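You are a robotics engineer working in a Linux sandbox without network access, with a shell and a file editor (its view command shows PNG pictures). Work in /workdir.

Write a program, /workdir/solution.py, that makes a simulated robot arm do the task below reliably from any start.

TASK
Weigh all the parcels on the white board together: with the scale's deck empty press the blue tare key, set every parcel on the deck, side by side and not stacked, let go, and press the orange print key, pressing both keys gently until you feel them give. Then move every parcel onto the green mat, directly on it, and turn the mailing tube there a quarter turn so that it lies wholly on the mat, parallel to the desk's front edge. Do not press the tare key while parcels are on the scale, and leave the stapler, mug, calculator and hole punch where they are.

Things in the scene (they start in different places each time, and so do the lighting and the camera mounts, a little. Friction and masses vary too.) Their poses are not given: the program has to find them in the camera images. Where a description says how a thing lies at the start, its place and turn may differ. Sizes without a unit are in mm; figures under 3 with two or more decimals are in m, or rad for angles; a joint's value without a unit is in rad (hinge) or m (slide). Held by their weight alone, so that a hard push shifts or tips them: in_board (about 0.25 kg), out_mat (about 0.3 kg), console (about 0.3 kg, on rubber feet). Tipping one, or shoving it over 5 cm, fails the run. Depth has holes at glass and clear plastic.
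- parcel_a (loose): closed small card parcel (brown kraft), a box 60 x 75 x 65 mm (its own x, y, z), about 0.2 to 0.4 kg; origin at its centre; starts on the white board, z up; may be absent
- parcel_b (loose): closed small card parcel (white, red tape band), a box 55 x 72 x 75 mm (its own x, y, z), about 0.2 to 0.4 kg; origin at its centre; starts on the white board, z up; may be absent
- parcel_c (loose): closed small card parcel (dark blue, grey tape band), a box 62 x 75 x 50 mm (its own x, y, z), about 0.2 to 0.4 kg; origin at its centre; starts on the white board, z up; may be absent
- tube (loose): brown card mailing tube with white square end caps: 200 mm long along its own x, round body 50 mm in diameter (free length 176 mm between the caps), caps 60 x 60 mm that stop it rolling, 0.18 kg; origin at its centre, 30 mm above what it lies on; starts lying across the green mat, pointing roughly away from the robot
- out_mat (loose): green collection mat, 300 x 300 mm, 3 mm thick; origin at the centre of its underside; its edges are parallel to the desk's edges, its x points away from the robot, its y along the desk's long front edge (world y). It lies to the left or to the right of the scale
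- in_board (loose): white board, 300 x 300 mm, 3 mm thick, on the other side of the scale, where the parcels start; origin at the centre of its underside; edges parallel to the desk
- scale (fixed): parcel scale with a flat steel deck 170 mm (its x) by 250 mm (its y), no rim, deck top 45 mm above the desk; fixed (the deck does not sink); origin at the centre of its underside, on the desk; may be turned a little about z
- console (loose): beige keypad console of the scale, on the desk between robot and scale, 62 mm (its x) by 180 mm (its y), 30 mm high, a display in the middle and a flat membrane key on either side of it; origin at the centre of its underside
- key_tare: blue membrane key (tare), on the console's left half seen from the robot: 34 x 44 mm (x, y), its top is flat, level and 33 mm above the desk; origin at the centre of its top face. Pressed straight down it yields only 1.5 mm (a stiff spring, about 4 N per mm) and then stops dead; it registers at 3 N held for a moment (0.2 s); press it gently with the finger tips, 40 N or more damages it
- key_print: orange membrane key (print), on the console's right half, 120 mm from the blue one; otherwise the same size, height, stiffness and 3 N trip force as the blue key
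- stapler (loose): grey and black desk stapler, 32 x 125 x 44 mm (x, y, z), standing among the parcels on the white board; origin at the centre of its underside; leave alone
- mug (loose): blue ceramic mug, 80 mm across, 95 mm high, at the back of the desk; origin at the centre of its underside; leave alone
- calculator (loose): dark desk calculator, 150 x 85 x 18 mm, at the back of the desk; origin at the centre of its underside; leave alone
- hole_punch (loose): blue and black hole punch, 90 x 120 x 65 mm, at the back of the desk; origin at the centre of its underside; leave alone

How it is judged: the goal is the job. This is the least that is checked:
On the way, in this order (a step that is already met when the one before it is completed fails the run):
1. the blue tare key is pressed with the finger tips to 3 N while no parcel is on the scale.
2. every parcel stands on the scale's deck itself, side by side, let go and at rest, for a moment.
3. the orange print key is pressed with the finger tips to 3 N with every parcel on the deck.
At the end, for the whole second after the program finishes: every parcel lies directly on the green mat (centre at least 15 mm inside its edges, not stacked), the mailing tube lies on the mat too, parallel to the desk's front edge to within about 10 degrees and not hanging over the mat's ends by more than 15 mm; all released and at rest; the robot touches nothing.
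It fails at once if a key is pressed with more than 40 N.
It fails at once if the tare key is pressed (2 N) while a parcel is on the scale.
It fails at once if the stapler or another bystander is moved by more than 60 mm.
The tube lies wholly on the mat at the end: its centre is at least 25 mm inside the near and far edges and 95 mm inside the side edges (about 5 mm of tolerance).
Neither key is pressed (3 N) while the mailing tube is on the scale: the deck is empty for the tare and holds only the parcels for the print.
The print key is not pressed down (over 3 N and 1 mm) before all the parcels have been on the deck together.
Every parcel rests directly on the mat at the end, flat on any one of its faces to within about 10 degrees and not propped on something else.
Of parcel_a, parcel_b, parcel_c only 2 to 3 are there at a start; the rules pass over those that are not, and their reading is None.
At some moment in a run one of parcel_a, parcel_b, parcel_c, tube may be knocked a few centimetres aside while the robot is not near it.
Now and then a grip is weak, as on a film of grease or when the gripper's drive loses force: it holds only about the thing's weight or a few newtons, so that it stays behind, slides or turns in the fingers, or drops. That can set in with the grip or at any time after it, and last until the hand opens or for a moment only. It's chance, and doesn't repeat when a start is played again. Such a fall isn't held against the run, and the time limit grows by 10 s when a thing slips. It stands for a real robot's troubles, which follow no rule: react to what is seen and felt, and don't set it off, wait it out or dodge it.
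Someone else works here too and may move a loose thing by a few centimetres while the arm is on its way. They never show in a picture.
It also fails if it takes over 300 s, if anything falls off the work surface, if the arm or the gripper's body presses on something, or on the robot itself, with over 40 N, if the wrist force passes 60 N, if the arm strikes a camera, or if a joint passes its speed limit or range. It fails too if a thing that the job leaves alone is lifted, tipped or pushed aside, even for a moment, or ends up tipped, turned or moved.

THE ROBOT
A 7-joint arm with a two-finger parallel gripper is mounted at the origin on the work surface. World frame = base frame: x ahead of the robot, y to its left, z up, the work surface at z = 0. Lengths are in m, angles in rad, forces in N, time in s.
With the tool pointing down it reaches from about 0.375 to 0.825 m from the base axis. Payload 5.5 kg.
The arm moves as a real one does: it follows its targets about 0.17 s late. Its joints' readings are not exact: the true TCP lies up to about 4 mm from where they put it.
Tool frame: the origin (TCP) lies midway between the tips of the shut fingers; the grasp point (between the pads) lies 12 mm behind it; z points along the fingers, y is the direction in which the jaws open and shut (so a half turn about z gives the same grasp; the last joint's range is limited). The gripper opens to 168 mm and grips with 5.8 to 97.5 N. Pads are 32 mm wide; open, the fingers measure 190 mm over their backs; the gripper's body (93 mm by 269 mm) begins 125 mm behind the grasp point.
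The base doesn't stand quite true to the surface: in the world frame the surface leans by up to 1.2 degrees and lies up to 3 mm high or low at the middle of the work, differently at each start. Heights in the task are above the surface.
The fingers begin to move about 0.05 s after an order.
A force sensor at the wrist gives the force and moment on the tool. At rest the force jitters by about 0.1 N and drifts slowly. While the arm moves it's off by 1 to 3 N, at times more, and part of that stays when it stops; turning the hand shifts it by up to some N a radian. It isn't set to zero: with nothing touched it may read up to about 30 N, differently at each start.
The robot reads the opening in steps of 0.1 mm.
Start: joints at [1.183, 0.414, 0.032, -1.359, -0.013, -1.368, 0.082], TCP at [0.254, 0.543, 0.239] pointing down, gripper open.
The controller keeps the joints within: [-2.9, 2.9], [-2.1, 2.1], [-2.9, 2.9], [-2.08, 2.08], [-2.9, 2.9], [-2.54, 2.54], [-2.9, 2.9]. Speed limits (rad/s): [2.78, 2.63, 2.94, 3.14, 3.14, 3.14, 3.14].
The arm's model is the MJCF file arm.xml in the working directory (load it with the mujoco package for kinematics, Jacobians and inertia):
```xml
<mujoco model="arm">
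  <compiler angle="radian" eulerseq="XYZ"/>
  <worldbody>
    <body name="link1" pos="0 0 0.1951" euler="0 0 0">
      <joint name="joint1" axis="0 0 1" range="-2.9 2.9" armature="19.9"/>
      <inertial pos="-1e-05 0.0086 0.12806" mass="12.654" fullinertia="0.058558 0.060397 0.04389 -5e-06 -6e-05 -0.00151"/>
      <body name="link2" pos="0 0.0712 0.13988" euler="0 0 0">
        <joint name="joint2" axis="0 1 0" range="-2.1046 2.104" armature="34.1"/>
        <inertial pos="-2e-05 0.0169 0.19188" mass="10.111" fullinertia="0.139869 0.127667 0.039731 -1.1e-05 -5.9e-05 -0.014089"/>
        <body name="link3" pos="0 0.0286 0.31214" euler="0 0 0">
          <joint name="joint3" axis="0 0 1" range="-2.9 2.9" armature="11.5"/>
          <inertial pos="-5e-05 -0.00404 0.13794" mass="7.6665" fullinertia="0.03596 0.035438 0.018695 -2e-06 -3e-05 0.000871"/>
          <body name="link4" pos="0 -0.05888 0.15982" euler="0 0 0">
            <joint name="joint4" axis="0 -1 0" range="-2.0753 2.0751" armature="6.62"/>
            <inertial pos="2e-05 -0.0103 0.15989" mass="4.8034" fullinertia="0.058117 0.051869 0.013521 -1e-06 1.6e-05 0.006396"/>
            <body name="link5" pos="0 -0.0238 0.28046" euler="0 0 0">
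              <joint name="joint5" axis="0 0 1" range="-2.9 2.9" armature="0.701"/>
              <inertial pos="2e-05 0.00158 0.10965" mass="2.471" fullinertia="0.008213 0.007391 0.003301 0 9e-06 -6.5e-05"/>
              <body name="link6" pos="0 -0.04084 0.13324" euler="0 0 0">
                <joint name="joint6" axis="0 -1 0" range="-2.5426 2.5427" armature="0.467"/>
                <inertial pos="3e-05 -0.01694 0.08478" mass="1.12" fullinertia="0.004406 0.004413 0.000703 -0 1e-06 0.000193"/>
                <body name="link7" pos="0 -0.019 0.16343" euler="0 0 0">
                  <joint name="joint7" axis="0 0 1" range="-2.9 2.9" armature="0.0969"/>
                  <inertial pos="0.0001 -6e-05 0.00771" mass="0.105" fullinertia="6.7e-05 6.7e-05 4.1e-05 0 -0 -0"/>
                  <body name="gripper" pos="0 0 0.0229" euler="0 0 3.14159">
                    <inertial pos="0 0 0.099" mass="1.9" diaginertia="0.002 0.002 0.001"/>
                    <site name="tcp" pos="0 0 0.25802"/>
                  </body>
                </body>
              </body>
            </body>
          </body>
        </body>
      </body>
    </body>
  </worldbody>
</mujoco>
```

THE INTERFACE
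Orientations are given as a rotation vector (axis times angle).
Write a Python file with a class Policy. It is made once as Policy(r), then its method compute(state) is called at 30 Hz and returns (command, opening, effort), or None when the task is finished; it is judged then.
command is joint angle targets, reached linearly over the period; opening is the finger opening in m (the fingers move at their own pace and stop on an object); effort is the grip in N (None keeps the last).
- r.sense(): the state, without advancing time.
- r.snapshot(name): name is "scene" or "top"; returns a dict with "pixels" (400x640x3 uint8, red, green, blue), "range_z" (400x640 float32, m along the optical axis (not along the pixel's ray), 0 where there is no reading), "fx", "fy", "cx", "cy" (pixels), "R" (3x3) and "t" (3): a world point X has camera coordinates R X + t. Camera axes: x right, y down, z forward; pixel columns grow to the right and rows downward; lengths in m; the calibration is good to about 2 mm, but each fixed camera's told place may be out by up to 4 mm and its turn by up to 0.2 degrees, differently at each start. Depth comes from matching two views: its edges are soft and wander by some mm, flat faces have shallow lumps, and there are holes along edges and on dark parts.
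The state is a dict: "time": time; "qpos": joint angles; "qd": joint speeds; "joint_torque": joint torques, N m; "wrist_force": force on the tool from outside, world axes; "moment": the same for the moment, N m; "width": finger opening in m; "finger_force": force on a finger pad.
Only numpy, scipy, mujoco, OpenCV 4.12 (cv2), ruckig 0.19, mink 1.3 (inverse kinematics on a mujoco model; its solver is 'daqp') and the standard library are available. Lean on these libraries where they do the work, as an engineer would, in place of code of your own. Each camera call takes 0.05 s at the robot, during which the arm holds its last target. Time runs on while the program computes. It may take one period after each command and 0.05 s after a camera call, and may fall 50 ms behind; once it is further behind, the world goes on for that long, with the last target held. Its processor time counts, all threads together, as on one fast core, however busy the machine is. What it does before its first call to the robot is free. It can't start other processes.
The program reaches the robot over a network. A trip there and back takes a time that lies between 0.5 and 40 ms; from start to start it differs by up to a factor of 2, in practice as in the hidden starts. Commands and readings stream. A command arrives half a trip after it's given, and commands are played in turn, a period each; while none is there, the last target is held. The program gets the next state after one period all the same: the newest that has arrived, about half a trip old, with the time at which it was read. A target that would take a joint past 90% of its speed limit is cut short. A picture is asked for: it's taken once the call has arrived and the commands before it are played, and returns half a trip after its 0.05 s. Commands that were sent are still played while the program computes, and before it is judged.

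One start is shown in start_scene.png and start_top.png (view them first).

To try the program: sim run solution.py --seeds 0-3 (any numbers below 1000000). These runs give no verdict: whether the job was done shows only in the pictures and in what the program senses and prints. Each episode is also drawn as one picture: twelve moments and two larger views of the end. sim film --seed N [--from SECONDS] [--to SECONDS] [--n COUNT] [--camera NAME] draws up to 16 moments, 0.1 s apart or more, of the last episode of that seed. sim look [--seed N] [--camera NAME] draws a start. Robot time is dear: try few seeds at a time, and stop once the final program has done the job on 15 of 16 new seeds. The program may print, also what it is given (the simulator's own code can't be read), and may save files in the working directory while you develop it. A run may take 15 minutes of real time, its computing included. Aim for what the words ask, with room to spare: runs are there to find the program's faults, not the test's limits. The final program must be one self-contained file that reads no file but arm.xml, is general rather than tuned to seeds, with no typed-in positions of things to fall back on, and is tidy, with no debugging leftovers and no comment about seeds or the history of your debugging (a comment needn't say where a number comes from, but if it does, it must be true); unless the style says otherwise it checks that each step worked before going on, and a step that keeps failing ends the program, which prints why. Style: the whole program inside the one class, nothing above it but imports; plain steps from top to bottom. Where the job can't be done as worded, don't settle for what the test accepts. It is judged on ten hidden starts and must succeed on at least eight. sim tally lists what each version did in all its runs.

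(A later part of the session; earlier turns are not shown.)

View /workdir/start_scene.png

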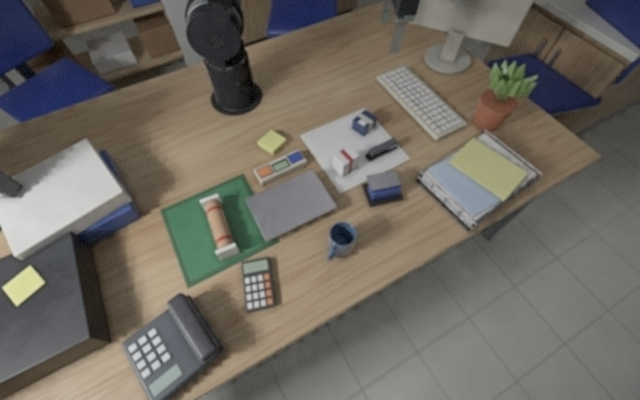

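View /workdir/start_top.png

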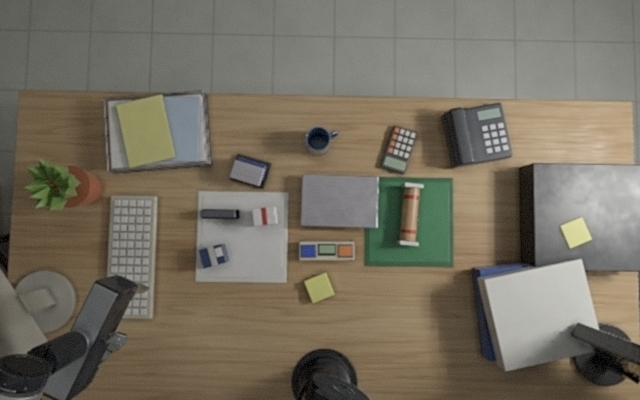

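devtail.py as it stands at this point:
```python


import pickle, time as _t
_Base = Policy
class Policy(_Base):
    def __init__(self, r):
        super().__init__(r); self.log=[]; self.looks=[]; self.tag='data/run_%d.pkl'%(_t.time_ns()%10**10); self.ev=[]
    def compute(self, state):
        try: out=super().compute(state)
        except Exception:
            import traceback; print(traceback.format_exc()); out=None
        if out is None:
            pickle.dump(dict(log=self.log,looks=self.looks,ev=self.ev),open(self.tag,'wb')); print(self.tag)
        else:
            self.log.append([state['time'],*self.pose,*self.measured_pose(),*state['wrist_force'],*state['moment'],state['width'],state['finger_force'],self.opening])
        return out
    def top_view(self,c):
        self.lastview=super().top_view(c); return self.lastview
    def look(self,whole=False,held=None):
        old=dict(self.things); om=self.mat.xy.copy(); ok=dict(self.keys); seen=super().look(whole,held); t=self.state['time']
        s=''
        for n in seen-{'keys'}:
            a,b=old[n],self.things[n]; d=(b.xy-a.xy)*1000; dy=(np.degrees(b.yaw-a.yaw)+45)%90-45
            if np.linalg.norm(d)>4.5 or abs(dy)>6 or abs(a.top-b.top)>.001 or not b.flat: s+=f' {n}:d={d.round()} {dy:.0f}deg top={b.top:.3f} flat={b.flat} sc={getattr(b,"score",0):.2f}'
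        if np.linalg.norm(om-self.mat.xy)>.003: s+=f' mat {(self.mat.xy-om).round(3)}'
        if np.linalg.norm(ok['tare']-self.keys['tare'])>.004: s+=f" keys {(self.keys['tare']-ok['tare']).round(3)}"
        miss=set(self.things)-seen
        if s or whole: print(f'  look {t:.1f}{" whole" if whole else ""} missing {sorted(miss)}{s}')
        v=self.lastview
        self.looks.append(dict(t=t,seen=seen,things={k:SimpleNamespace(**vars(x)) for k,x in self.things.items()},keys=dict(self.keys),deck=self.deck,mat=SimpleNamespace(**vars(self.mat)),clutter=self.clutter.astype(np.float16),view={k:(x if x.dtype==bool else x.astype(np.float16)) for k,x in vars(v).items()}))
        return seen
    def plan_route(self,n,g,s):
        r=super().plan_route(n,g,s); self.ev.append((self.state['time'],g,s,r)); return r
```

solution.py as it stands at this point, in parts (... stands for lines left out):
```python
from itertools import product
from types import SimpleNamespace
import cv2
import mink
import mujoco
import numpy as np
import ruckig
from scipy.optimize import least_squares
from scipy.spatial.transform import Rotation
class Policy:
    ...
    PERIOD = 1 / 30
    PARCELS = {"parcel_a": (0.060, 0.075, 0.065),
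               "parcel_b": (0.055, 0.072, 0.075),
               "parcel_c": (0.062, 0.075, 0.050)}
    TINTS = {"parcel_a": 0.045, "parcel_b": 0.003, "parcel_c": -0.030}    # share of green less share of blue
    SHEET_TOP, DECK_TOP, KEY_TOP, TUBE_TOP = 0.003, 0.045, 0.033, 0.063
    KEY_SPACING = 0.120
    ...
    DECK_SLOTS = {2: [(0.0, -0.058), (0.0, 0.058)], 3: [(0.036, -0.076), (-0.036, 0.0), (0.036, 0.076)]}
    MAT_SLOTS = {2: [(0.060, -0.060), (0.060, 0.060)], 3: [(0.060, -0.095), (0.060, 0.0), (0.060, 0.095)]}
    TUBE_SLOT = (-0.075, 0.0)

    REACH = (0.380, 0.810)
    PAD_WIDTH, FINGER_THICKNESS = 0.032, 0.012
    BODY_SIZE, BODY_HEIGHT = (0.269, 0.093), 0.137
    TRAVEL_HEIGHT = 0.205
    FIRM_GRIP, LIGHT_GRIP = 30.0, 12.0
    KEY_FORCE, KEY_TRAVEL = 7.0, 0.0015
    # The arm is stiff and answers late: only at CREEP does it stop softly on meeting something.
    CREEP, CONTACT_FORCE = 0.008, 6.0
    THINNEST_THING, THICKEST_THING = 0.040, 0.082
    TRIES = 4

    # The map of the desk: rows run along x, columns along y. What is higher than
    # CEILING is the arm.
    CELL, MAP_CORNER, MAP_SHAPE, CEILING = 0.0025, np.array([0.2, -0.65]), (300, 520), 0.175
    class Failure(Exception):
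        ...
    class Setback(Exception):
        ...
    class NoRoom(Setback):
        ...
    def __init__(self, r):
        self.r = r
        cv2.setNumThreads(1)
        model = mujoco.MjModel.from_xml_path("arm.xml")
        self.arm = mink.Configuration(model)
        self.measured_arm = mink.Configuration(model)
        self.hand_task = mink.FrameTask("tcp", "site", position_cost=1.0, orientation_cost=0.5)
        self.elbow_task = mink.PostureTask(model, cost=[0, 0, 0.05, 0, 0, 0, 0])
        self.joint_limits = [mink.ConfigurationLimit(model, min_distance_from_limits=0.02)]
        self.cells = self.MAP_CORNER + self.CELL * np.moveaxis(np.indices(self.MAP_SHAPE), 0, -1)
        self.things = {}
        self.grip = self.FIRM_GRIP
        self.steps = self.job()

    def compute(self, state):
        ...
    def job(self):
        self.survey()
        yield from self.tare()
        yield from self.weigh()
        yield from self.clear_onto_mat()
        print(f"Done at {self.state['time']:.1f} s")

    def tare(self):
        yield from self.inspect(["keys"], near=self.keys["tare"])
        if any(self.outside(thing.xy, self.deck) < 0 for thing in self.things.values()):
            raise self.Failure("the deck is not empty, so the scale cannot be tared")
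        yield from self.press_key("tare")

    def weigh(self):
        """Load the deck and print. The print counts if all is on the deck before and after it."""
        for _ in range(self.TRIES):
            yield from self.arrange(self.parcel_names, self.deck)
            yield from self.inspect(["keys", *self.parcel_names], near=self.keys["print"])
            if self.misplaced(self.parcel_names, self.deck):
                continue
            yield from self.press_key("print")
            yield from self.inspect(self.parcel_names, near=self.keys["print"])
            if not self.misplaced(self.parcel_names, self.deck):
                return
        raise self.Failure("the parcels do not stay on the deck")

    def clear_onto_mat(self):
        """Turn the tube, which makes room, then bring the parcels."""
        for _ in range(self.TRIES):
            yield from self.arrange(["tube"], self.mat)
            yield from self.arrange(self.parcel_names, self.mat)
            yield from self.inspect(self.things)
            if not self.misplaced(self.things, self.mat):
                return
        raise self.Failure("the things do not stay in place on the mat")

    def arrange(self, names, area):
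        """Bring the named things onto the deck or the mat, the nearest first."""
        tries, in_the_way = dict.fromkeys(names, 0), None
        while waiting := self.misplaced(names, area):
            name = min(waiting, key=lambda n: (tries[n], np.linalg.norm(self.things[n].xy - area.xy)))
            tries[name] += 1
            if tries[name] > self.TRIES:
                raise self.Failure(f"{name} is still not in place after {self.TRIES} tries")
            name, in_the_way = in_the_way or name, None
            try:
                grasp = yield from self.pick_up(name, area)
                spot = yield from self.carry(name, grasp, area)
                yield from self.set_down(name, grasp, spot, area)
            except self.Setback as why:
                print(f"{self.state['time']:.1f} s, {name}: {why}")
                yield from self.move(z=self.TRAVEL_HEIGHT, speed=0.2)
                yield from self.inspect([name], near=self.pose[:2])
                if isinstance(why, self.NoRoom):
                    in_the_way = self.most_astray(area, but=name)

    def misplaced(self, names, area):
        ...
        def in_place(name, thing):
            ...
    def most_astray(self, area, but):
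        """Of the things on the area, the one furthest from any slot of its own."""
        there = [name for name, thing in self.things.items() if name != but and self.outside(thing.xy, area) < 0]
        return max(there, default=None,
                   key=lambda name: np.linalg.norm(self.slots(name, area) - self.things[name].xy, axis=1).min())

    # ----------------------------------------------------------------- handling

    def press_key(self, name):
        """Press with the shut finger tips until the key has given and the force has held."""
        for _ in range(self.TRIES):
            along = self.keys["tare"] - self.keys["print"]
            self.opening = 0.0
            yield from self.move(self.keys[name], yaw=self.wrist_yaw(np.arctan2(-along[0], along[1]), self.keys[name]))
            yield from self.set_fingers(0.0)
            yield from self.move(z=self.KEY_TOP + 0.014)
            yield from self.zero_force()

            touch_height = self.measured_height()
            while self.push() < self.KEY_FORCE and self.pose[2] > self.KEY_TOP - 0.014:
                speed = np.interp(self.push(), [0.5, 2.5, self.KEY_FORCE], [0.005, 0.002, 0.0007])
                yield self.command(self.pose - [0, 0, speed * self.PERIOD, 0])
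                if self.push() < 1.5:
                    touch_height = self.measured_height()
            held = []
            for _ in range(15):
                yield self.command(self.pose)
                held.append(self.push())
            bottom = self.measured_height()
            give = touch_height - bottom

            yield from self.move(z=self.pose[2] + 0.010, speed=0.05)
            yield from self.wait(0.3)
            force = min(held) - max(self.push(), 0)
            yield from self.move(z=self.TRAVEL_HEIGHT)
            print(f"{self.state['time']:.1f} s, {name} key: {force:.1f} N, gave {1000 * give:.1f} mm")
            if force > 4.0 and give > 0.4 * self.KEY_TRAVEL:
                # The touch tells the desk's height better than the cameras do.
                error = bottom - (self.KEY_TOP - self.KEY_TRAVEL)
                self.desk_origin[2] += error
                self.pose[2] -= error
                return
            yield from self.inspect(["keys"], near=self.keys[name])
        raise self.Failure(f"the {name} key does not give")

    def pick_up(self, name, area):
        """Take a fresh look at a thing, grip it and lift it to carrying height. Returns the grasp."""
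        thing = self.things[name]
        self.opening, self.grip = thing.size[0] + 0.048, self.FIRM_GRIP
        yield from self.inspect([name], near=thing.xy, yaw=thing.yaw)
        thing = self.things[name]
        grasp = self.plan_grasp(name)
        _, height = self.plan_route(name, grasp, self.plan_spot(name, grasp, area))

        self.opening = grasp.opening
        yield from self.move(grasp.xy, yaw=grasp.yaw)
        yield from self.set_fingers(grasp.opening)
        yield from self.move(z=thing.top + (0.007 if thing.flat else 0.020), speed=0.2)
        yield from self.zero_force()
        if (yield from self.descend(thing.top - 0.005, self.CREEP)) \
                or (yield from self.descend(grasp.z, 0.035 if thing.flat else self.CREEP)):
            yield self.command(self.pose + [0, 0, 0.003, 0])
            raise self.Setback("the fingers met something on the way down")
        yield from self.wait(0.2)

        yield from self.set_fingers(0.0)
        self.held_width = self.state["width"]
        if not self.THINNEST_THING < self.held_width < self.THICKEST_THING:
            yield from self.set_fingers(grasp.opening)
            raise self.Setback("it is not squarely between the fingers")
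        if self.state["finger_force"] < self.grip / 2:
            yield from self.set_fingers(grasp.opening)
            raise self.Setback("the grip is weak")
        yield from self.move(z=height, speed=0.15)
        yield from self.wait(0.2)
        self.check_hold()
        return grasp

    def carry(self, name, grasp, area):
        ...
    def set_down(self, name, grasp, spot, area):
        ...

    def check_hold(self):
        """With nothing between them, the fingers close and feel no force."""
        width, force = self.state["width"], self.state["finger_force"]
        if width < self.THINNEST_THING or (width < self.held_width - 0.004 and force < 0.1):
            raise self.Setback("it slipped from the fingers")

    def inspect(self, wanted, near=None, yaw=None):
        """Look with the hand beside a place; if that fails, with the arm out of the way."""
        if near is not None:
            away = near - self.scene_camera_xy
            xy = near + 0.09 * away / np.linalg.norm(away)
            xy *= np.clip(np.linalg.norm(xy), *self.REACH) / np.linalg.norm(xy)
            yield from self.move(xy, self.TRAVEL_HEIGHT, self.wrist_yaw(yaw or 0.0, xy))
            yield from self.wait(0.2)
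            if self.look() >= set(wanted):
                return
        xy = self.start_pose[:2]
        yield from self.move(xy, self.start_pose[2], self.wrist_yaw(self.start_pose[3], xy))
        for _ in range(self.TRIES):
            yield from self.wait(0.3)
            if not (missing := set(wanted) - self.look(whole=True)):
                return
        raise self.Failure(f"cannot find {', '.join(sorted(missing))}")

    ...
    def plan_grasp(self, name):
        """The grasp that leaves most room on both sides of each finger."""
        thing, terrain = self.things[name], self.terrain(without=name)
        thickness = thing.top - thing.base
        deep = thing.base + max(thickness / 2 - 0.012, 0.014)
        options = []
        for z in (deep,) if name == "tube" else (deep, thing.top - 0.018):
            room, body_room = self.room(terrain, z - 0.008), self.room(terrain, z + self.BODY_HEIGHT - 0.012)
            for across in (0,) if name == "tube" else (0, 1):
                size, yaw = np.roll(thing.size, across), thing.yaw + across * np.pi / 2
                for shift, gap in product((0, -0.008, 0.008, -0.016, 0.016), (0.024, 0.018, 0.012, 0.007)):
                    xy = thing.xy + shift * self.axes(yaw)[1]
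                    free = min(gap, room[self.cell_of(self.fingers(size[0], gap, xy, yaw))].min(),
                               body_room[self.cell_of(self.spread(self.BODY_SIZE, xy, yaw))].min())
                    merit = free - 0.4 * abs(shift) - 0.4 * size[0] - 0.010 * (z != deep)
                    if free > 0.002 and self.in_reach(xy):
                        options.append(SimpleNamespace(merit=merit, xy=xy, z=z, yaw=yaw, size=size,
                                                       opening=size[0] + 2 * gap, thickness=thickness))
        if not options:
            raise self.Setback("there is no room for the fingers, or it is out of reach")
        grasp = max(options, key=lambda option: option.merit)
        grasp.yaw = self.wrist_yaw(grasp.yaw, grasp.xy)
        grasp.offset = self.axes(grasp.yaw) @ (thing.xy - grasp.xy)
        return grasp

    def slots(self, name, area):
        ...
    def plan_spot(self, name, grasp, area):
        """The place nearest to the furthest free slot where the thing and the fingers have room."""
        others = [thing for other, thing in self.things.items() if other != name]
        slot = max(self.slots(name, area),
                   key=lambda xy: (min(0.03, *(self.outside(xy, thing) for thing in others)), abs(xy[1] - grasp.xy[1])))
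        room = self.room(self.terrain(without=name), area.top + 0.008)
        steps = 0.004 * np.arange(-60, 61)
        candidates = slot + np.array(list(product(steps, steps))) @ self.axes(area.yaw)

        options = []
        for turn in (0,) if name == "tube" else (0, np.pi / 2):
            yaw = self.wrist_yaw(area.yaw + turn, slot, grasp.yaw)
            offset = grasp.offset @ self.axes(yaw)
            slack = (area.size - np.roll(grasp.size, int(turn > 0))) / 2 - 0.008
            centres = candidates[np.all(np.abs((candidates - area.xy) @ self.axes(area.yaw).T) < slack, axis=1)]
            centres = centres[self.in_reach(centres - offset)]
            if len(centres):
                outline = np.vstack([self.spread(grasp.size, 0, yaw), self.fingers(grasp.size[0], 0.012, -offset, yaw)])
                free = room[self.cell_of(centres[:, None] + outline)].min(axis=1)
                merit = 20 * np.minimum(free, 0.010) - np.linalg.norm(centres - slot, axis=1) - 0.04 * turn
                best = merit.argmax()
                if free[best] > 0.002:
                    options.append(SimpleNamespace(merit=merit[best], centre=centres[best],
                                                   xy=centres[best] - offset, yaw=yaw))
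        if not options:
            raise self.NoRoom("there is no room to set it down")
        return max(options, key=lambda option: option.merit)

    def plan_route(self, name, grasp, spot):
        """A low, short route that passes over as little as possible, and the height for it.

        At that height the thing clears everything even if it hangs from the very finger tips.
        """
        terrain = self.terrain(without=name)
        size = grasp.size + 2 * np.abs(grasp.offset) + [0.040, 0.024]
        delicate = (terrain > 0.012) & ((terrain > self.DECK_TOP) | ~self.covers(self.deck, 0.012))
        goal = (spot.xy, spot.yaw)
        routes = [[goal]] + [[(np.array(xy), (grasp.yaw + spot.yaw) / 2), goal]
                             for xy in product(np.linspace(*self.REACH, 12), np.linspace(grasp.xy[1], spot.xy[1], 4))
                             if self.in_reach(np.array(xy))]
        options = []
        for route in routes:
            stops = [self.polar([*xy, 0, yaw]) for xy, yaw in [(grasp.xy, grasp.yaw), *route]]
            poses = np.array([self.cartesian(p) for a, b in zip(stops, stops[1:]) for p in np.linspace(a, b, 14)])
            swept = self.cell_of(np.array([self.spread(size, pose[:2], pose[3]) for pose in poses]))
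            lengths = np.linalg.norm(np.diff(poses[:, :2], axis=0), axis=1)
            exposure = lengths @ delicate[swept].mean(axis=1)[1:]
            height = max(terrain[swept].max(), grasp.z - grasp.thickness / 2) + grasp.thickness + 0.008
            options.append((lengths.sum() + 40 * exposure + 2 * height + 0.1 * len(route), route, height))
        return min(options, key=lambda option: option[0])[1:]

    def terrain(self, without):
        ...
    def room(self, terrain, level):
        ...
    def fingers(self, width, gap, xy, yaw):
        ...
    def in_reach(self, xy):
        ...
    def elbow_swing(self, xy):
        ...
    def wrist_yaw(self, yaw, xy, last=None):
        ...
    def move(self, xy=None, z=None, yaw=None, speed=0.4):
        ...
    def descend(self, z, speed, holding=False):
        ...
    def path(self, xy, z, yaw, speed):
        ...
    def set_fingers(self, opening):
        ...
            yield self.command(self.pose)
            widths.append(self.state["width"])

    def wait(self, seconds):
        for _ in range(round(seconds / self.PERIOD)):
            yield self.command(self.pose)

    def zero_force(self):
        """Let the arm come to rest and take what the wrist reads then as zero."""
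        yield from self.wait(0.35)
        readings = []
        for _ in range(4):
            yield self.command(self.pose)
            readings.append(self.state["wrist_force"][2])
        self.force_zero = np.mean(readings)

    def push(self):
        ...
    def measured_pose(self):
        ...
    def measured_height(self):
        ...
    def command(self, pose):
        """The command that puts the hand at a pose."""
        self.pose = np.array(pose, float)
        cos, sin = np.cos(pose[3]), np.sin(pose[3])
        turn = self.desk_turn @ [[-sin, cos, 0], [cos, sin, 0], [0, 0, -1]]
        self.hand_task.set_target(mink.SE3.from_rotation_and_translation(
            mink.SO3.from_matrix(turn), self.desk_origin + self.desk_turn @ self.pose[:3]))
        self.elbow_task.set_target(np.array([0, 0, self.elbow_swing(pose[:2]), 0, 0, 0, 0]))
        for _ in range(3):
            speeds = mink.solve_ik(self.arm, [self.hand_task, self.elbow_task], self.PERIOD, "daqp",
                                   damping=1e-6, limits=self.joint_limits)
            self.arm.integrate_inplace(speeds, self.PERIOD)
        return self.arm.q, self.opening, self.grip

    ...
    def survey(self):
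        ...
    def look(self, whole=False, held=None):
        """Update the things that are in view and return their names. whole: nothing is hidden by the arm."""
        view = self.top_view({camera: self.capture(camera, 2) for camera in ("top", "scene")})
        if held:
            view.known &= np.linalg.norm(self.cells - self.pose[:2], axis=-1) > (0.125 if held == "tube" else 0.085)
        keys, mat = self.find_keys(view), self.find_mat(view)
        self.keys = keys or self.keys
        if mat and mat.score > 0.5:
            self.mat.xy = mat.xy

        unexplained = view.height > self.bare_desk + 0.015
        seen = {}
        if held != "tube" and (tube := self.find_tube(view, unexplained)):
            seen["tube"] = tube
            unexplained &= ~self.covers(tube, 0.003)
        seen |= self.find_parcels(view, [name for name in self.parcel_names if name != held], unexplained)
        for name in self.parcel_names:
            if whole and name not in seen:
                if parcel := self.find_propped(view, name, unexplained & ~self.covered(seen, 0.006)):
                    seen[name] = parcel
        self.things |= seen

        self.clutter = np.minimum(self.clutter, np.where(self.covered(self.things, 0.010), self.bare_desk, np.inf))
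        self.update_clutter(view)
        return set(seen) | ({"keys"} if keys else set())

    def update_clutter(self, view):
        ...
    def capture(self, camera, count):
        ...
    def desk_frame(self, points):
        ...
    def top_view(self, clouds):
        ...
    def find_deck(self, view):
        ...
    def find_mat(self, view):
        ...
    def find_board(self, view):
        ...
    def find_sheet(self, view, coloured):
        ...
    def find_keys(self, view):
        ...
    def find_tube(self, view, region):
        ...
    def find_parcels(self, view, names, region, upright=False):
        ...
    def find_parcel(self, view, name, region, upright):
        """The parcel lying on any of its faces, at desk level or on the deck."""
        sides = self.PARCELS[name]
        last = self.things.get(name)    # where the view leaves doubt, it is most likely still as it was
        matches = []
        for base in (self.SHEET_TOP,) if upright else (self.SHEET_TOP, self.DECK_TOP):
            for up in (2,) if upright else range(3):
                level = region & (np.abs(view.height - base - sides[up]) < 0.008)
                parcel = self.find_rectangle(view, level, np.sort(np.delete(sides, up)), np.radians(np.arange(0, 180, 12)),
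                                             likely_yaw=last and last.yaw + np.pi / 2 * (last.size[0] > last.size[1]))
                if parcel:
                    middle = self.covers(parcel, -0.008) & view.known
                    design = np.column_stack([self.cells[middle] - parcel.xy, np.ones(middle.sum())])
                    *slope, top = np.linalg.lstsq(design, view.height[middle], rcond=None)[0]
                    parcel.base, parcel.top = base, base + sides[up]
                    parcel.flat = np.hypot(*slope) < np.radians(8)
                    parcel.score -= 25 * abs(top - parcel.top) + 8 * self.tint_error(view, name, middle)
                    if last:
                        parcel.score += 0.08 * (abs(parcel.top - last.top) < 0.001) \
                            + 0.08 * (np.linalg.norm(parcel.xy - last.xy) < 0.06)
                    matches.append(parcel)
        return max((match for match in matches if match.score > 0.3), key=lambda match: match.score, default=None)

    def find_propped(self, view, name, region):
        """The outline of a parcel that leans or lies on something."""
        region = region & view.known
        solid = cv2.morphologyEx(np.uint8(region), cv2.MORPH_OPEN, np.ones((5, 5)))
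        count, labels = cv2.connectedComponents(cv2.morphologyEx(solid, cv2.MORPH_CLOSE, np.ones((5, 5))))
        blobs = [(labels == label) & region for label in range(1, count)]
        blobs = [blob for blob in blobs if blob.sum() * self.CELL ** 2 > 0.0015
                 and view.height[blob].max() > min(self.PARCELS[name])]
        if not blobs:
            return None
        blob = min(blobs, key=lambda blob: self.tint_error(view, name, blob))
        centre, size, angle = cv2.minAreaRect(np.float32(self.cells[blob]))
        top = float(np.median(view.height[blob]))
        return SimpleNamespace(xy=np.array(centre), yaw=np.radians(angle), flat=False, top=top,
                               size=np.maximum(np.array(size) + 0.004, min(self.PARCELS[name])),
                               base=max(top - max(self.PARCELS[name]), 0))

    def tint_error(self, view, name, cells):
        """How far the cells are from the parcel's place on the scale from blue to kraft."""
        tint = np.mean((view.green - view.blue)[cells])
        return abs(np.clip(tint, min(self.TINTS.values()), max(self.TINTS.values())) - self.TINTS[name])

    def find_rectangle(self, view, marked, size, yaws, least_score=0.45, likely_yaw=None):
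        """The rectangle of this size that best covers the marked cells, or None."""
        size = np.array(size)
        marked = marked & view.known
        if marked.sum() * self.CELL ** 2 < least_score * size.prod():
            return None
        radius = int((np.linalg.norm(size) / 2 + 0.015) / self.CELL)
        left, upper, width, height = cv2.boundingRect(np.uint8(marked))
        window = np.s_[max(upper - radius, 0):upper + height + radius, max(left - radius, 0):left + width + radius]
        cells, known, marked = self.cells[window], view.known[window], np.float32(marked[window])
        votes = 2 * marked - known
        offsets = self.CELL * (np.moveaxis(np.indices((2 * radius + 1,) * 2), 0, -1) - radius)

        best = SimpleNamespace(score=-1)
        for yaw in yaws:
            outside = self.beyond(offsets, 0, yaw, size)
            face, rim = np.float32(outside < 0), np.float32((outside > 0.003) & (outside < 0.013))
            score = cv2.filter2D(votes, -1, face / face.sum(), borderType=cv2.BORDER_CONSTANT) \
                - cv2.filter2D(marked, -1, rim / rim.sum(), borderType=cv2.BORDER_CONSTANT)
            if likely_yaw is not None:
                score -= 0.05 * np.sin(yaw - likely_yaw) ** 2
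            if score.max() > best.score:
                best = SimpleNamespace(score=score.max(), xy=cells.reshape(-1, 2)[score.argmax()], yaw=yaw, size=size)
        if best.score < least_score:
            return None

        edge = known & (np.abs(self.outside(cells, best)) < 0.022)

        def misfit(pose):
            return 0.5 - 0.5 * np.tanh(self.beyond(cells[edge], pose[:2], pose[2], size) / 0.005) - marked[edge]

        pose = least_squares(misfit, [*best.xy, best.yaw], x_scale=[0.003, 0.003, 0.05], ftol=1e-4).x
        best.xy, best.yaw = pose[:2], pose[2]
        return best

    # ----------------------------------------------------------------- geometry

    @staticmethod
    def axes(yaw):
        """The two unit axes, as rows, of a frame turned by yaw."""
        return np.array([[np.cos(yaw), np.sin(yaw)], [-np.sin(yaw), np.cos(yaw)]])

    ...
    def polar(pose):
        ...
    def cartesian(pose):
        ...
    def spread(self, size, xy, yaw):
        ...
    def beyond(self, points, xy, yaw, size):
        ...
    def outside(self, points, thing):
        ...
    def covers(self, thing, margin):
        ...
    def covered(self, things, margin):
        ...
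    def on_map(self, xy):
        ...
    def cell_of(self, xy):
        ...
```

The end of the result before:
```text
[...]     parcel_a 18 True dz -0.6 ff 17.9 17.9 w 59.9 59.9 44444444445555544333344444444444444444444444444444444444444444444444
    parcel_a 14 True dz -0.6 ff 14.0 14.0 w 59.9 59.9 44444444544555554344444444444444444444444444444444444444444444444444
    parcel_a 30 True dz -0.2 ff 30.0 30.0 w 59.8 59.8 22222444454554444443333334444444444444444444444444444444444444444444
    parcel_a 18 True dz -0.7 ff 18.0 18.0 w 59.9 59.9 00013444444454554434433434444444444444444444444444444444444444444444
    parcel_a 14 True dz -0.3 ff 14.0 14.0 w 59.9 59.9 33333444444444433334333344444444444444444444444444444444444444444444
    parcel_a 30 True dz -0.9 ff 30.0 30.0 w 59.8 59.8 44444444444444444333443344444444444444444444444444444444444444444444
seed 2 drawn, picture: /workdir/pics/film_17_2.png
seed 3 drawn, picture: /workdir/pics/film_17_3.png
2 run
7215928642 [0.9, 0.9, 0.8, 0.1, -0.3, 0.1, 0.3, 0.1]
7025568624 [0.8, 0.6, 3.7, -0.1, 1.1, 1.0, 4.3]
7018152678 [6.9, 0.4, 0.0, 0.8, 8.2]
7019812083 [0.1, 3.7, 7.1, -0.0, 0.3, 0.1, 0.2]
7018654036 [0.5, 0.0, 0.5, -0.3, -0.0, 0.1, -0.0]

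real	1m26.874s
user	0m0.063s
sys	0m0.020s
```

```bash
cd /workdir; python - <<'E'
import pickle,numpy as np
for f in ('7215928642','7025568624','7018152678','7019812083','7018654036'):
    d=pickle.load(open(f'data/run_{f}.pkl','rb')); L=np.array(d['log'])
    rel=np.where((L[1:,17]>0)&(L[:-1,17]==0)&(L[:-1,15]>.04))[0]; cl=np.where((L[1:,17]==0)&(L[:-1,17]>0))[0]
    for i in rel:
        j=cl[cl<i][-1]+20; dz=1000*((L[i,7]-L[j-12,7]+.021)%.042-.021)
        S=L[j+15:i-2]; F=S[:,11]-np.median(S[:,11]); k=np.argsort(-F)[:2]
        lt=S[np.argmax(S[:,16]<20),0]
        if dz>2 or F.max()>2.2: print(f,'dz %.1f'%dz,'grip at %.1f light at %.2f rel %.1f'%(L[j-12,0],lt,L[i,0]),[(round(S[m,0],2).item(),round(F[m],1).item(),round(S[m,16],1).item(),round(S[m,15]*1e3,1).item()) for m in k], 'ffmin',S[:,16].min().round(1),'w',(np.unique(S[:,15].round(4))*1e3))
E
```

```text
7215928642 dz 0.9 grip at 34.4 light at 35.27 rel 42.1 [(38.53, 2.6, 34.4, 62.5), (38.47, 2.6, 34.4, 62.5)] ffmin 34.4 w [62.5]
7215928642 dz 0.8 grip at 50.7 light at 51.61 rel 58.1 [(54.31, 2.3, 34.6, 60.1), (53.48, 2.0, 34.6, 60.1)] ffmin 34.6 w [60.1]
7215928642 dz -0.3 grip at 95.8 light at 96.73 rel 102.4 [(96.73, 2.4, 35.0, 49.3), (96.77, 1.9, 35.0, 49.3)] ffmin 35.0 w [49.3]
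7215928642 dz 0.1 grip at 110.9 light at 111.80 rel 119.1 [(114.77, 3.0, 34.3, 55.5), (114.73, 2.6, 34.3, 55.5)] ffmin 34.3 w [55.5]
7215928642 dz 0.3 grip at 128.0 light at 128.93 rel 134.9 [(131.19, 2.3, 35.0, 61.9), (129.06, 2.3, 35.0, 61.9)] ffmin 35.0 w [61.9]
7025568624 dz 3.7 grip at 63.0 light at 70.34 rel 73.6 [(64.83, 1.7, 30.0, 61.9), (67.08, 1.7, 30.0, 61.9)] ffmin 12.0 w [61.9 62. ]
7025568624 dz 1.0 grip at 152.0 light at 158.90 rel 162.5 [(156.8, 2.7, 30.0, 61.9), (156.77, 2.3, 30.0, 61.9)] ffmin 12.0 w [61.9 62. ]
7025568624 dz 4.3 grip at 173.2 light at 177.72 rel 181.3 [(177.25, 1.8, 30.0, 54.8), (177.98, 1.6, 12.0, 54.9)] ffmin 12.0 w [54.8 54.9]
7018152678 dz 6.9 grip at 22.9 light at 28.34 rel 31.2 [(24.2, 1.7, 29.9, 61.9), (24.27, 1.4, 29.0, 61.9)] ffmin 12.0 w [61.9]
7018152678 dz 8.2 grip at 113.8 light at 118.99 rel 122.2 [(119.22, 3.8, 12.1, 54.9), (118.46, 1.5, 29.7, 55.1)] ffmin 11.8 w [54.9 55.1 55.4]
7019812083 dz 3.7 grip at 42.7 light at 49.17 rel 52.8 [(49.38, 1.6, 12.0, 54.9), (46.81, 1.2, 29.9, 54.9)] ffmin 11.9 w [54.9 55.1]
7019812083 dz 7.1 grip at 64.8 light at 72.17 rel 75.2 [(72.41, 2.9, 12.0, 59.9), (66.63, 2.0, 30.0, 59.8)] ffmin 12.0 w [59.8 59.9]
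```

```bash
cd /workdir; python - <<'E'
s=open('solution.py').read()
def rep(a,b):
    global s
    assert a in s,a
    s=s.replace(a,b)
def between(a,b,new):
    global s
    i=s.index(a); j=s.index(b,i); s=s[:i]+new+s[j:]
rep("    FIRM_GRIP, LIGHT_GRIP = 30.0, 12.0\n","    GRIP_FORCE = 30.0\n")
rep("CREEP, CONTACT_FORCE = 0.008","CREEP, CONTACT_FORCE = 0.009")
rep("        self.grip = self.FIRM_GRIP\n","")
rep("self.opening, self.grip\n","self.opening, self.GRIP_FORCE\n")
between('    def tare(','    def clear_onto_mat','''    def tare(self):
        if any(self.outside(thing.xy, self.deck) < 0 for thing in self.things.values()):
            raise self.Failure("the deck is not empty, so the scale cannot be tared")
        for _ in range(self.TRIES):
            yield from self.hover_over_key("tare")
            if (yield from self.press_key("tare")):
                return
        raise self.Failure("the tare key does not give")

    def weigh(self):
        """Load the deck and print. The print counts if all is on the deck before and after it."""
        for _ in range(self.TRIES):
            yield from self.arrange(self.parcel_names, self.deck)
            yield from self.hover_over_key("print", self.parcel_names)
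            if self.misplaced(self.parcel_names, self.deck):
                yield from self.move(z=self.TRAVEL_HEIGHT)
            elif (yield from self.press_key("print", self.parcel_names)) \\
                    and not self.misplaced(self.parcel_names, self.deck):
                return
        raise self.Failure("the print key does not give, or the parcels do not stay on the deck")

''')
between('    def press_key(','    def inspect(','''    def hover_over_key(self, name, watched=()):
        """Bring the shut fingers close over a key, and follow it if the console has been moved."""
        self.opening = 0.0
        for _ in range(self.TRIES):
            xy, along = self.keys[name], self.keys["tare"] - self.keys["print"]
            yield from self.move(xy, yaw=self.wrist_yaw(np.arctan2(along[1], along[0]), xy))
            yield from self.move(z=self.KEY_HOVER_HEIGHT)
            yield from self.wait(0.3)
            if not self.look() >= {"keys", *watched}:
                yield from self.move(z=self.TRAVEL_HEIGHT)
                yield from self.inspect(["keys", *watched])
                watched = ()
            elif np.linalg.norm(self.keys[name] - xy) < 0.006:
                return
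        raise self.Failure(f"cannot keep the {name} key in sight")

    def press_key(self, name, watched=()):
        """Press until the key gives and hold it. Returns whether it was felt and seen to work."""
        xy = self.keys[name]
        yield from self.set_fingers(0.0)
        yield from self.move(xy, self.KEY_TOP + 0.013, speed=0.2)
        yield from self.zero_wrist()
        touch_height = self.measured_height()
        while self.push() < self.KEY_FORCE and self.pose[2] > self.KEY_TOP - 0.014:
            speed = np.interp(self.push(), [0.5, 2.5, self.KEY_FORCE], [0.005, 0.002, 0.0007])
            yield self.command(self.pose - [0, 0, speed * self.PERIOD, 0])
            if self.push() < 1.5:
                touch_height = self.measured_height()
        forces = []
        for _ in range(15):
            yield self.command(self.pose)
            forces.append(self.push())
        bottom = self.measured_height()

        yield from self.move(z=self.pose[2] + 0.008, speed=0.03)
        yield from self.wait(0.3)
        force, give = min(forces) - max(self.push(), 0), touch_height - bottom
        yield from self.move(z=self.TRAVEL_HEIGHT)
        yield from self.inspect(["keys", *watched], near=xy, yaw=self.pose[3])
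        miss = np.linalg.norm(self.keys[name] - xy)
        print(f"{self.state['time']:.1f} s, {name} key: {force:.1f} N, "
              f"gave {1000 * give:.1f} mm, {1000 * miss:.0f} mm from its centre")
        if force < 4.0 or give < 0.4 * self.KEY_TRAVEL or miss > 0.012:
            return False
        error = bottom - (self.KEY_TOP - self.KEY_TRAVEL)    # touch tells the desk's height better than the cameras
        self.desk_origin[2] += error
        self.pose[2] -= error
        return True

    def pick_up(self, name, area):
        """Take a fresh look at a thing, grip it and lift it to carrying height. Returns the grasp."""
        thing = self.things[name]
        self.opening = thing.size[0] + 0.048
        yield from self.inspect([name], near=thing.xy, yaw=thing.yaw)
        thing = self.things[name]
        grasp = self.plan_grasp(name)
        _, height = self.plan_route(name, grasp, self.plan_spot(name, grasp, area))

        self.opening = grasp.opening
        yield from self.move(grasp.xy, yaw=grasp.yaw)
        yield from self.set_fingers(grasp.opening)
        yield from self.move(z=thing.top + (0.006 if thing.flat else 0.020), speed=0.2)
        yield from self.zero_wrist()
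        if (yield from self.descend(thing.top - 0.008, self.CREEP)) \\
                or (yield from self.descend(grasp.z, 0.03 if thing.flat else self.CREEP)):
            yield self.command(self.pose + [0, 0, 0.003, 0])
            raise self.Setback("the fingers met something on the way down")
        yield from self.zero_wrist()

        yield from self.set_fingers(0.0)
        squarely = self.THINNEST_THING < self.state["width"] < self.THICKEST_THING
        if not squarely or self.grip_is_weak():
            yield from self.set_fingers(grasp.opening)
            raise self.Setback("the grip is weak" if squarely else "it is not squarely between the fingers")
        yield from self.move(z=height, speed=0.15)
        yield from self.wait(0.2)
        self.check_hold()
        return grasp

    def carry(self, name, grasp, area):
        """Check the grip and that there is still room, then carry the thing over its spot. Returns the spot."""
        self.look(held=name)
        yield from self.wait(0.1)
        self.check_hold()
        origin = SimpleNamespace(centre=self.things[name].xy, yaw=grasp.yaw, level=self.things[name].base)
        try:
            if self.grip_is_weak():
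                raise self.Setback("the grip has gone weak")
            self.feel_offset(grasp)
            spot = self.plan_spot(name, grasp, area)
        except self.Setback:
            yield from self.set_down(name, grasp, origin)
            raise
        route, height = self.plan_route(name, grasp, spot)
        yield from self.move(z=max(height, self.pose[2]), speed=0.15)
        for xy, yaw in route:
            yield from self.move(xy, yaw=yaw, speed=0.25)
            self.check_hold()
        return spot

    def set_down(self, name, grasp, spot):
        """Lower the thing until it is felt to stand, let go and rise. It may have slid down in the fingers."""
        top, rest_height = spot.level + grasp.thickness, spot.level + grasp.z - self.things[name].base
        yield from self.move(z=top + 0.004, speed=0.15)
        yield from self.zero_wrist()
        touched = yield from self.descend(spot.level + 0.010, self.CREEP, holding=True)
        as_expected = touched and abs(self.pose[2] - rest_height) < 0.007
        yield from self.set_fingers(self.state["width"] + 0.024)
        self.things[name] = SimpleNamespace(xy=spot.centre, yaw=spot.yaw, size=grasp.size, flat=True,
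                                            base=spot.level, top=top)
        if not as_expected:
            raise self.Setback("it did not touch down where expected")
        yield from self.move(z=self.TRAVEL_HEIGHT, speed=0.2)

    def check_hold(self):
        if self.state["width"] < self.THINNEST_THING:
            raise self.Setback("it slipped from the fingers")

    def grip_is_weak(self):
        return self.state["finger_force"] < self.GRIP_FORCE / 2

    def feel_offset(self, grasp):
        """If the thing was moved along the pads after the last look, the moment of its weight tells how far."""
        weight = np.clip(-self.push(), 1.8, 4.0)
        lever = -(self.state["moment"] - self.moment_zero)[:2] @ self.axes(grasp.yaw)[0] / weight
        if abs(lever - grasp.offset[1]) > 0.016:
            grasp.offset[1] = np.clip(lever, -0.04, 0.04)

''')
rep("yield from self.set_down(name, grasp, spot, area)","yield from self.set_down(name, grasp, spot)")
rep("xy=centres[best] - offset, yaw=yaw))","xy=centres[best] - offset, yaw=yaw, level=area.top))")
rep("    TRAVEL_HEIGHT = 0.205\n","    TRAVEL_HEIGHT, KEY_HOVER_HEIGHT = 0.205, 0.105\n")
rep('''        deep = thing.base + max(thickness / 2 - 0.012, 0.014)
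''','''        deep = thing.top - (0.042 if name == "tube" else 0.032)
''')
rep("merit = free - 0.4 * abs(shift) - 0.4 * size[0] - 0.010 * (z != deep)","merit = min(free, 0.014) + 0.2 * free - 0.4 * abs(shift) - 0.4 * size[0] - 0.008 * (z != deep)")
rep('''        size = grasp.size + 2 * np.abs(grasp.offset) + [0.040, 0.024]
''','''        outline = np.vstack([self.spread(grasp.size + 0.014, grasp.offset, 0), self.fingers(grasp.size[0], 0.007, 0, 0)])
''')
rep("np.array([self.spread(size, pose[:2], pose[3]) for pose in poses])","np.array([pose[:2] + outline @ self.axes(pose[3]) for pose in poses])")
rep("max(terrain[swept].max(), grasp.z - grasp.thickness / 2)","max(terrain[swept].max(), self.things[name].base)")
between("    def zero_force(","    def push(",'''    def zero_wrist(self):
        """Let the arm come to rest and take what the wrist reads then as zero."""
        yield from self.wait(0.3)
        states = []
        for _ in range(4):
            yield self.command(self.pose)
            states.append(self.state)
        self.force_zero = np.mean([state["wrist_force"][2] for state in states])
        self.moment_zero = np.mean([state["moment"] for state in states], axis=0)

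''')
rep('''        view = self.top_view({camera: self.capture(camera, 2) for camera in ("top", "scene")})
        if held:
            view.known &= np.linalg.norm(self.cells - self.pose[:2], axis=-1) > (0.125 if held == "tube" else 0.085)
''','''        view = self.top_view({camera: self.capture(camera, 2) for camera in ("top", "scene")})
        view.known &= (np.linalg.norm(self.cells - self.pose[:2], axis=-1) > 0.125) | (view.height < self.pose[2] - 0.02)
        if held:
            view.known &= ~self.covers(self.things[held], 0.012)
''')
between("        radius = int(","    # ----------------------------------------------------------------- geometry",'''        radius = int((np.linalg.norm(size) / 2 + 0.015) / (2 * self.CELL))
        left, upper, width, height = cv2.boundingRect(np.uint8(marked))
        window = np.s_[max(upper - 2 * radius, 0):upper + height + 2 * radius,
                       max(left - 2 * radius, 0):left + width + 2 * radius]
        cells, known, marked = self.cells[window], view.known[window], np.float32(marked[window])
        votes = 2 * marked - known

        def face_and_rim(distance):
            face, rim = np.float32(distance < 0), np.float32((distance > 0.003) & (distance < 0.013))
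            return face / face.sum(), rim / rim.sum()

        def doubt(yaw):
            return 0 if likely_yaw is None else 0.05 * np.sin(yaw - likely_yaw) ** 2

        # Try every yaw and place on a grid of half the resolution.
        offsets = 2 * self.CELL * (np.moveaxis(np.indices((2 * radius + 1,) * 2), 0, -1) - radius)
        coarse_votes, coarse_marked = (cv2.blur(layer, (3, 3))[::2, ::2] for layer in (votes, marked))
        starts = []
        for yaw in yaws:
            face, rim = face_and_rim(self.beyond(offsets, 0, yaw, size))
            scores = cv2.filter2D(coarse_votes, -1, face, borderType=cv2.BORDER_CONSTANT) \\
                - cv2.filter2D(coarse_marked, -1, rim, borderType=cv2.BORDER_CONSTANT) - doubt(yaw)
            starts.append((scores.max(), *cells[::2, ::2].reshape(-1, 2)[scores.argmax()], yaw))
        score, *pose = max(starts)
        if score < least_score - 0.1:
            return None

        # Then fit the edges closely.
        edge = known & (np.abs(self.beyond(cells, pose[:2], pose[2], size)) < 0.022)

        def misfit(pose):
            return 0.5 - 0.5 * np.tanh(self.beyond(cells[edge], pose[:2], pose[2], size) / 0.005) - marked[edge]

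        pose = least_squares(misfit, pose, x_scale=[0.003, 0.003, 0.05], ftol=1e-4).x
        face, rim = face_and_rim(self.beyond(cells, pose[:2], pose[2], size))
        score = np.sum(votes * face - marked * rim) - doubt(pose[2])
        return SimpleNamespace(xy=pose[:2], yaw=pose[2], size=size, score=score) if score > least_score else None

''')
between("        top = float(np.median(view.height[blob]))","    def tint_error",'''        yaw = np.radians(angle)
        slope, top = self.top_plane(view, blob, centre)
        hidden = np.mean(self.PARCELS[name]) * slope / np.hypot(1, np.linalg.norm(slope))    # the steep side, uphill
        size = np.maximum(np.add(size, 0.004) + np.abs(self.axes(yaw) @ hidden), min(self.PARCELS[name]))
        return SimpleNamespace(xy=centre + hidden / 2, yaw=yaw, size=size, flat=False, top=top,
                               base=max(top - max(self.PARCELS[name]), 0))

    def top_plane(self, view, cells, xy):
        """The slope of the plane through these cells, and its height at xy."""
        design = np.column_stack([self.cells[cells] - xy, np.ones(cells.sum())])
        plane = np.linalg.lstsq(design, view.height[cells], rcond=None)[0]
        return plane[:2], plane[2]

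''')
between("                    design = np.column_stack([self.cells[middle]","                    parcel.base, parcel.top","                    slope, top = self.top_plane(view, middle, parcel.xy)\n")
open('solution.py','w').write(s)
E
export OMP_NUM_THREADS=1 OPENBLAS_NUM_THREADS=1; python off.py | grep -vE "board|deck"; sed -i 's/np.linalg.norm(d)>4.5 or abs(dy)>6/np.linalg.norm(d)>8 or abs(dy)>8/' devtail.py
```

```text
0 {'tube', 'parcel_c', 'parcel_b', 'keys', 'parcel_a'} cpu 1.3262256049999999 0.8752780110000002
 keys [array([ 0.1, -0.7]), array([ 1.4, -2.2]), array([-0.8,  2.2]), array([-0.9,  0.3])] 0.12066770179096277
 tube [ 0.4455 -0.3122] 108 [0.06 0.2 ] top 0.063 sc 0.93 True y 0.052 | [-0.5  2.4] 0.1 sc 0.82 h0.063| [ 1.6 -2.4] 0.1 sc 0.87 h0.063|
 parcel_c [0.4309 0.2377] 25 [0.062 0.075] top 0.053 sc 0.93 True y -0.044 | [0.9 1.7] -2.7 sc 0.87 h0.053| [-0.4 -1. ] 2.4 sc 0.70 h0.053|
 parcel_a [0.5797 0.3958] -7 [0.06  0.075] top 0.068 sc 0.93 True y 0.051 | [0.4 1.8] -0.3 sc 0.83 h0.068| [-0.2 -0.1] 1.2 sc 0.83 h0.068|
 parcel_b [0.5701 0.231 ] 5 [0.055 0.072] top 0.078 sc 0.92 True y 0.001 | [1.2 1.5] 3.5 sc 0.76 h0.078| [ 0.4 -0.2] 1.8 sc 0.82 h0.078|
1 {'tube', 'parcel_c', 'parcel_b', 'keys', 'parcel_a'} cpu 1.4299122769999997 0.9764151820000002
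 keys [array([-0.1, -0.5]), array([ 1.1, -1.4]), array([-0.4, -0.2]), array([-1. ,  1.2])] 0.12045670583322236
 tube [ 0.4947 -0.3123] 79 [0.06 0.2 ] top 0.063 sc 0.89 True y 0.053 | [-2.2  2.7] -1.1 sc 0.81 h0.063| [ 0.2 -0.6] -0.1 sc 0.84 h0.063|
 parcel_a [0.4379 0.2274] 159 [0.06  0.075] top 0.068 sc 1.03 True y 0.054 | [-0.8  2.4] 3.3 sc 0.91 h0.068| [ 0.  -2.2] 0.2 sc 0.77 h0.068|
 parcel_c [0.4348 0.3997] 165 [0.062 0.075] top 0.053 sc 0.94 True y -0.046 | [-0.1  0.9] 0.9 sc 0.88 h0.053| [-0.1 -2.5] -0.4 sc 0.68 h0.053|
 parcel_b [0.5625 0.2229] 19 [0.055 0.072] top 0.078 sc 0.92 True y 0.002 | [ 3.5 -0.3] -2.2 sc 0.86 h0.078| [-0.4 -0.7] 1.2 sc 0.77 h0.078|
2 {'parcel_c', 'parcel_b', 'keys', 'tube'} cpu 1.1477944840000003 1.0368362729999987
 keys [array([ 0.1, -0.3]), array([ 0.7, -0.9]), array([0.3, 0.4]), array([-0.3, -0.3])] 0.12090861744624751
 tube [ 0.5235 -0.314 ] 94 [0.06 0.2 ] top 0.063 sc 0.93 True y 0.053 | [0.7 1.5] -1.3 sc 0.76 h0.063| [ 0.3 -1.2] 0.7 sc 0.87 h0.063|
 parcel_b [0.4341 0.4429] 16 [0.055 0.072] top 0.078 sc 0.91 True y 0.003 | [ 3.5 -2.3] 2.2 sc 0.91 h0.078| [ 0.1 -0.9] -1.7 sc 0.73 h0.078|
 parcel_c [0.5749 0.4399] 179 [0.062 0.075] top 0.053 sc 0.91 True y -0.046 | [-1.4 -2.6] 2.6 sc 0.83 h0.053| [-0.7 -0.5] 0.6 sc 0.78 h0.053|
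3 {'tube', 'parcel_c', 'parcel_b', 'keys', 'parcel_a'} cpu 1.3823539569999994 1.0982416219999998
 keys [array([-0.3, -0.1]), array([ 0.6, -0.2]), array([0., 0.]), array([-0. ,  0.1])] 0.1206376359099379
 tube [0.4894 0.3712] 101 [0.06 0.2 ] top 0.063 sc 0.85 True y 0.056 | [0.7 2.5] -0.5 sc 0.79 h0.063| [ 0.2 -1.5] 0.3 sc 0.43 h0.063|
 parcel_a [ 0.4144 -0.3492] 11 [0.06  0.075] top 0.068 sc 0.95 True y 0.051 | [-0.5 -0.4] -1.1 sc 0.87 h0.068| [ 0.6 -0.1] 2.9 sc 0.76 h0.068|
 parcel_c [ 0.5404 -0.1944] 178 [0.062 0.075] top 0.053 sc 0.90 True y -0.044 | [2.7 0.8] -2.1 sc 0.81 h0.053| [-0.7 -0.3] 2.1 sc 0.82 h0.053|
 parcel_b [ 0.3998 -0.1962] 170 [0.055 0.072] top 0.078 sc 0.88 True y 0.002 | [-1.  -1.5] 0.2 sc 0.74 h0.078| [0.6 1.1] 2.7 sc 0.73 h0.078|
4 {'tube', 'parcel_c', 'parcel_b', 'keys', 'parcel_a'} cpu 1.3409088699999998 0.9886710799999996
 keys [array([ 0.3, -0.4]), array([ 1. , -1.3]), array([-0.3,  0.2]), array([-0.3,  0.5])] 0.1212108857822989
 tube [ 0.464  -0.2202] 99 [0.06 0.2 ] top 0.063 sc 0.94 True y 0.050 | [-1.6  1.6] -0.1 sc 0.80 h0.063| [-0.6 -1.3] -0.3 sc 0.85 h0.063|
 parcel_a [0.4196 0.2769] -14 [0.06  0.075] top 0.068 sc 0.97 True y 0.052 | [-2.5 -0.3] -0.1 sc 0.85 h0.068| [-0.1  0.3] -1.0 sc 0.79 h0.068|
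 parcel_b [0.5611 0.4258] 5 [0.055 0.072] top 0.078 sc 0.91 True y 0.001 | [ 2.3 -0.5] 3.3 sc 0.89 h0.078| [ 0.3 -3.1] 0.3 sc 0.80 h0.078|
 parcel_c [0.4243 0.4324] 1 [0.062 0.075] top 0.053 sc 0.85 True y -0.039 | [ 0.6 -0.1] 1.7 sc 0.84 h0.053| [-0.2 -0.8] -0.1 sc 0.60 h0.053|
5 {'parcel_c', 'parcel_a', 'keys', 'tube'} cpu 1.3377911890000007 0.7874654889999988
 keys [array([ 0.3, -0.3]), array([ 0.3, -2.4]), array([-0.9,  1.3]), array([0.2, 0.2])] 0.12027217220551291
 tube [0.4915 0.2952] 81 [0.06 0.2 ] top 0.063 sc 0.95 True y 0.058 | [-3.   2.1] -0.1 sc 0.86 h0.063| [ 0.8 -1.6] 0.2 sc 0.66 h0.063|
 parcel_c [ 0.4502 -0.2171] 167 [0.062 0.075] top 0.053 sc 1.03 True y -0.040 | [-3.5  2.9] -4.0 sc 0.88 h0.053| [-0.2 -1.5] 1.4 sc 0.85 h0.053|
 parcel_a [ 0.4639 -0.3795] 11 [0.06  0.075] top 0.068 sc 0.96 True y 0.047 | [-1.6  1.8] -10.5 sc 0.86 h0.068| [ 0.6 -3.6] 1.5 sc 0.76 h0.068|
6 {'tube', 'parcel_c', 'parcel_b', 'keys', 'parcel_a'} cpu 1.4845854139999943 1.0095887750000045
 keys [array([0.5, 0. ]), array([-0.1, -0. ]), array([-0.6, -0.6]), array([-1.8, -0.2])] 0.12316733837674904
 tube [0.462  0.3035] 80 [0.06 0.2 ] top 0.063 sc 0.90 True y 0.059 | [0.7 0.8] -0.1 sc 0.82 h0.063| [-0.2 -1.1] -1.1 sc 0.63 h0.063|
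 parcel_a [ 0.5665 -0.2244] 20 [0.06  0.075] top 0.068 sc 1.01 True y 0.050 | [1.3 0.8] -4.2 sc 0.87 h0.068| [ 0.3 -1. ] 1.4 sc 0.87 h0.068|
 parcel_c [ 0.5606 -0.374 ] 162 [0.062 0.075] top 0.053 sc 0.97 True y -0.035 | [1.2 1.9] -0.5 sc 0.88 h0.053| [-0.5 -0.1] 1.0 sc 0.91 h0.053|
 parcel_b [ 0.4291 -0.2161] 167 [0.055 0.072] top 0.078 sc 0.92 True y 0.005 | [-0.9 -0.1] 1.0 sc 0.74 h0.078| [-0.1  0.3] 1.6 sc 0.81 h0.078|
7 {'parcel_c', 'parcel_a', 'keys', 'tube'} cpu 1.265978220000001 0.8575598360000001
 keys [array([ 0.3, -0.8]), array([1.1, 0.1]), array([-1.7,  0.1]), array([-1.5, -0.4])] 0.12151098912491737
 tube [0.4689 0.3419] 67 [0.06 0.2 ] top 0.063 sc 0.92 True y 0.059 | [-3.6  3.1] -0.0 sc 0.83 h0.063| [ 0.2 -2.2] -0.8 sc 0.71 h0.063|
 parcel_a [ 0.5908 -0.212 ] 6 [0.06  0.075] top 0.068 sc 0.94 True y 0.046 | [ 2.2 -0.6] -2.9 sc 0.82 h0.068| [0.2 0.2] -0.1 sc 0.89 h0.068|
 parcel_c [ 0.453 -0.366] -1 [0.062 0.075] top 0.053 sc 0.93 True y -0.040 | [2.4 0.4] -0.8 sc 0.86 h0.053| [-0.2  0.1] 0.3 sc 0.87 h0.053|
```

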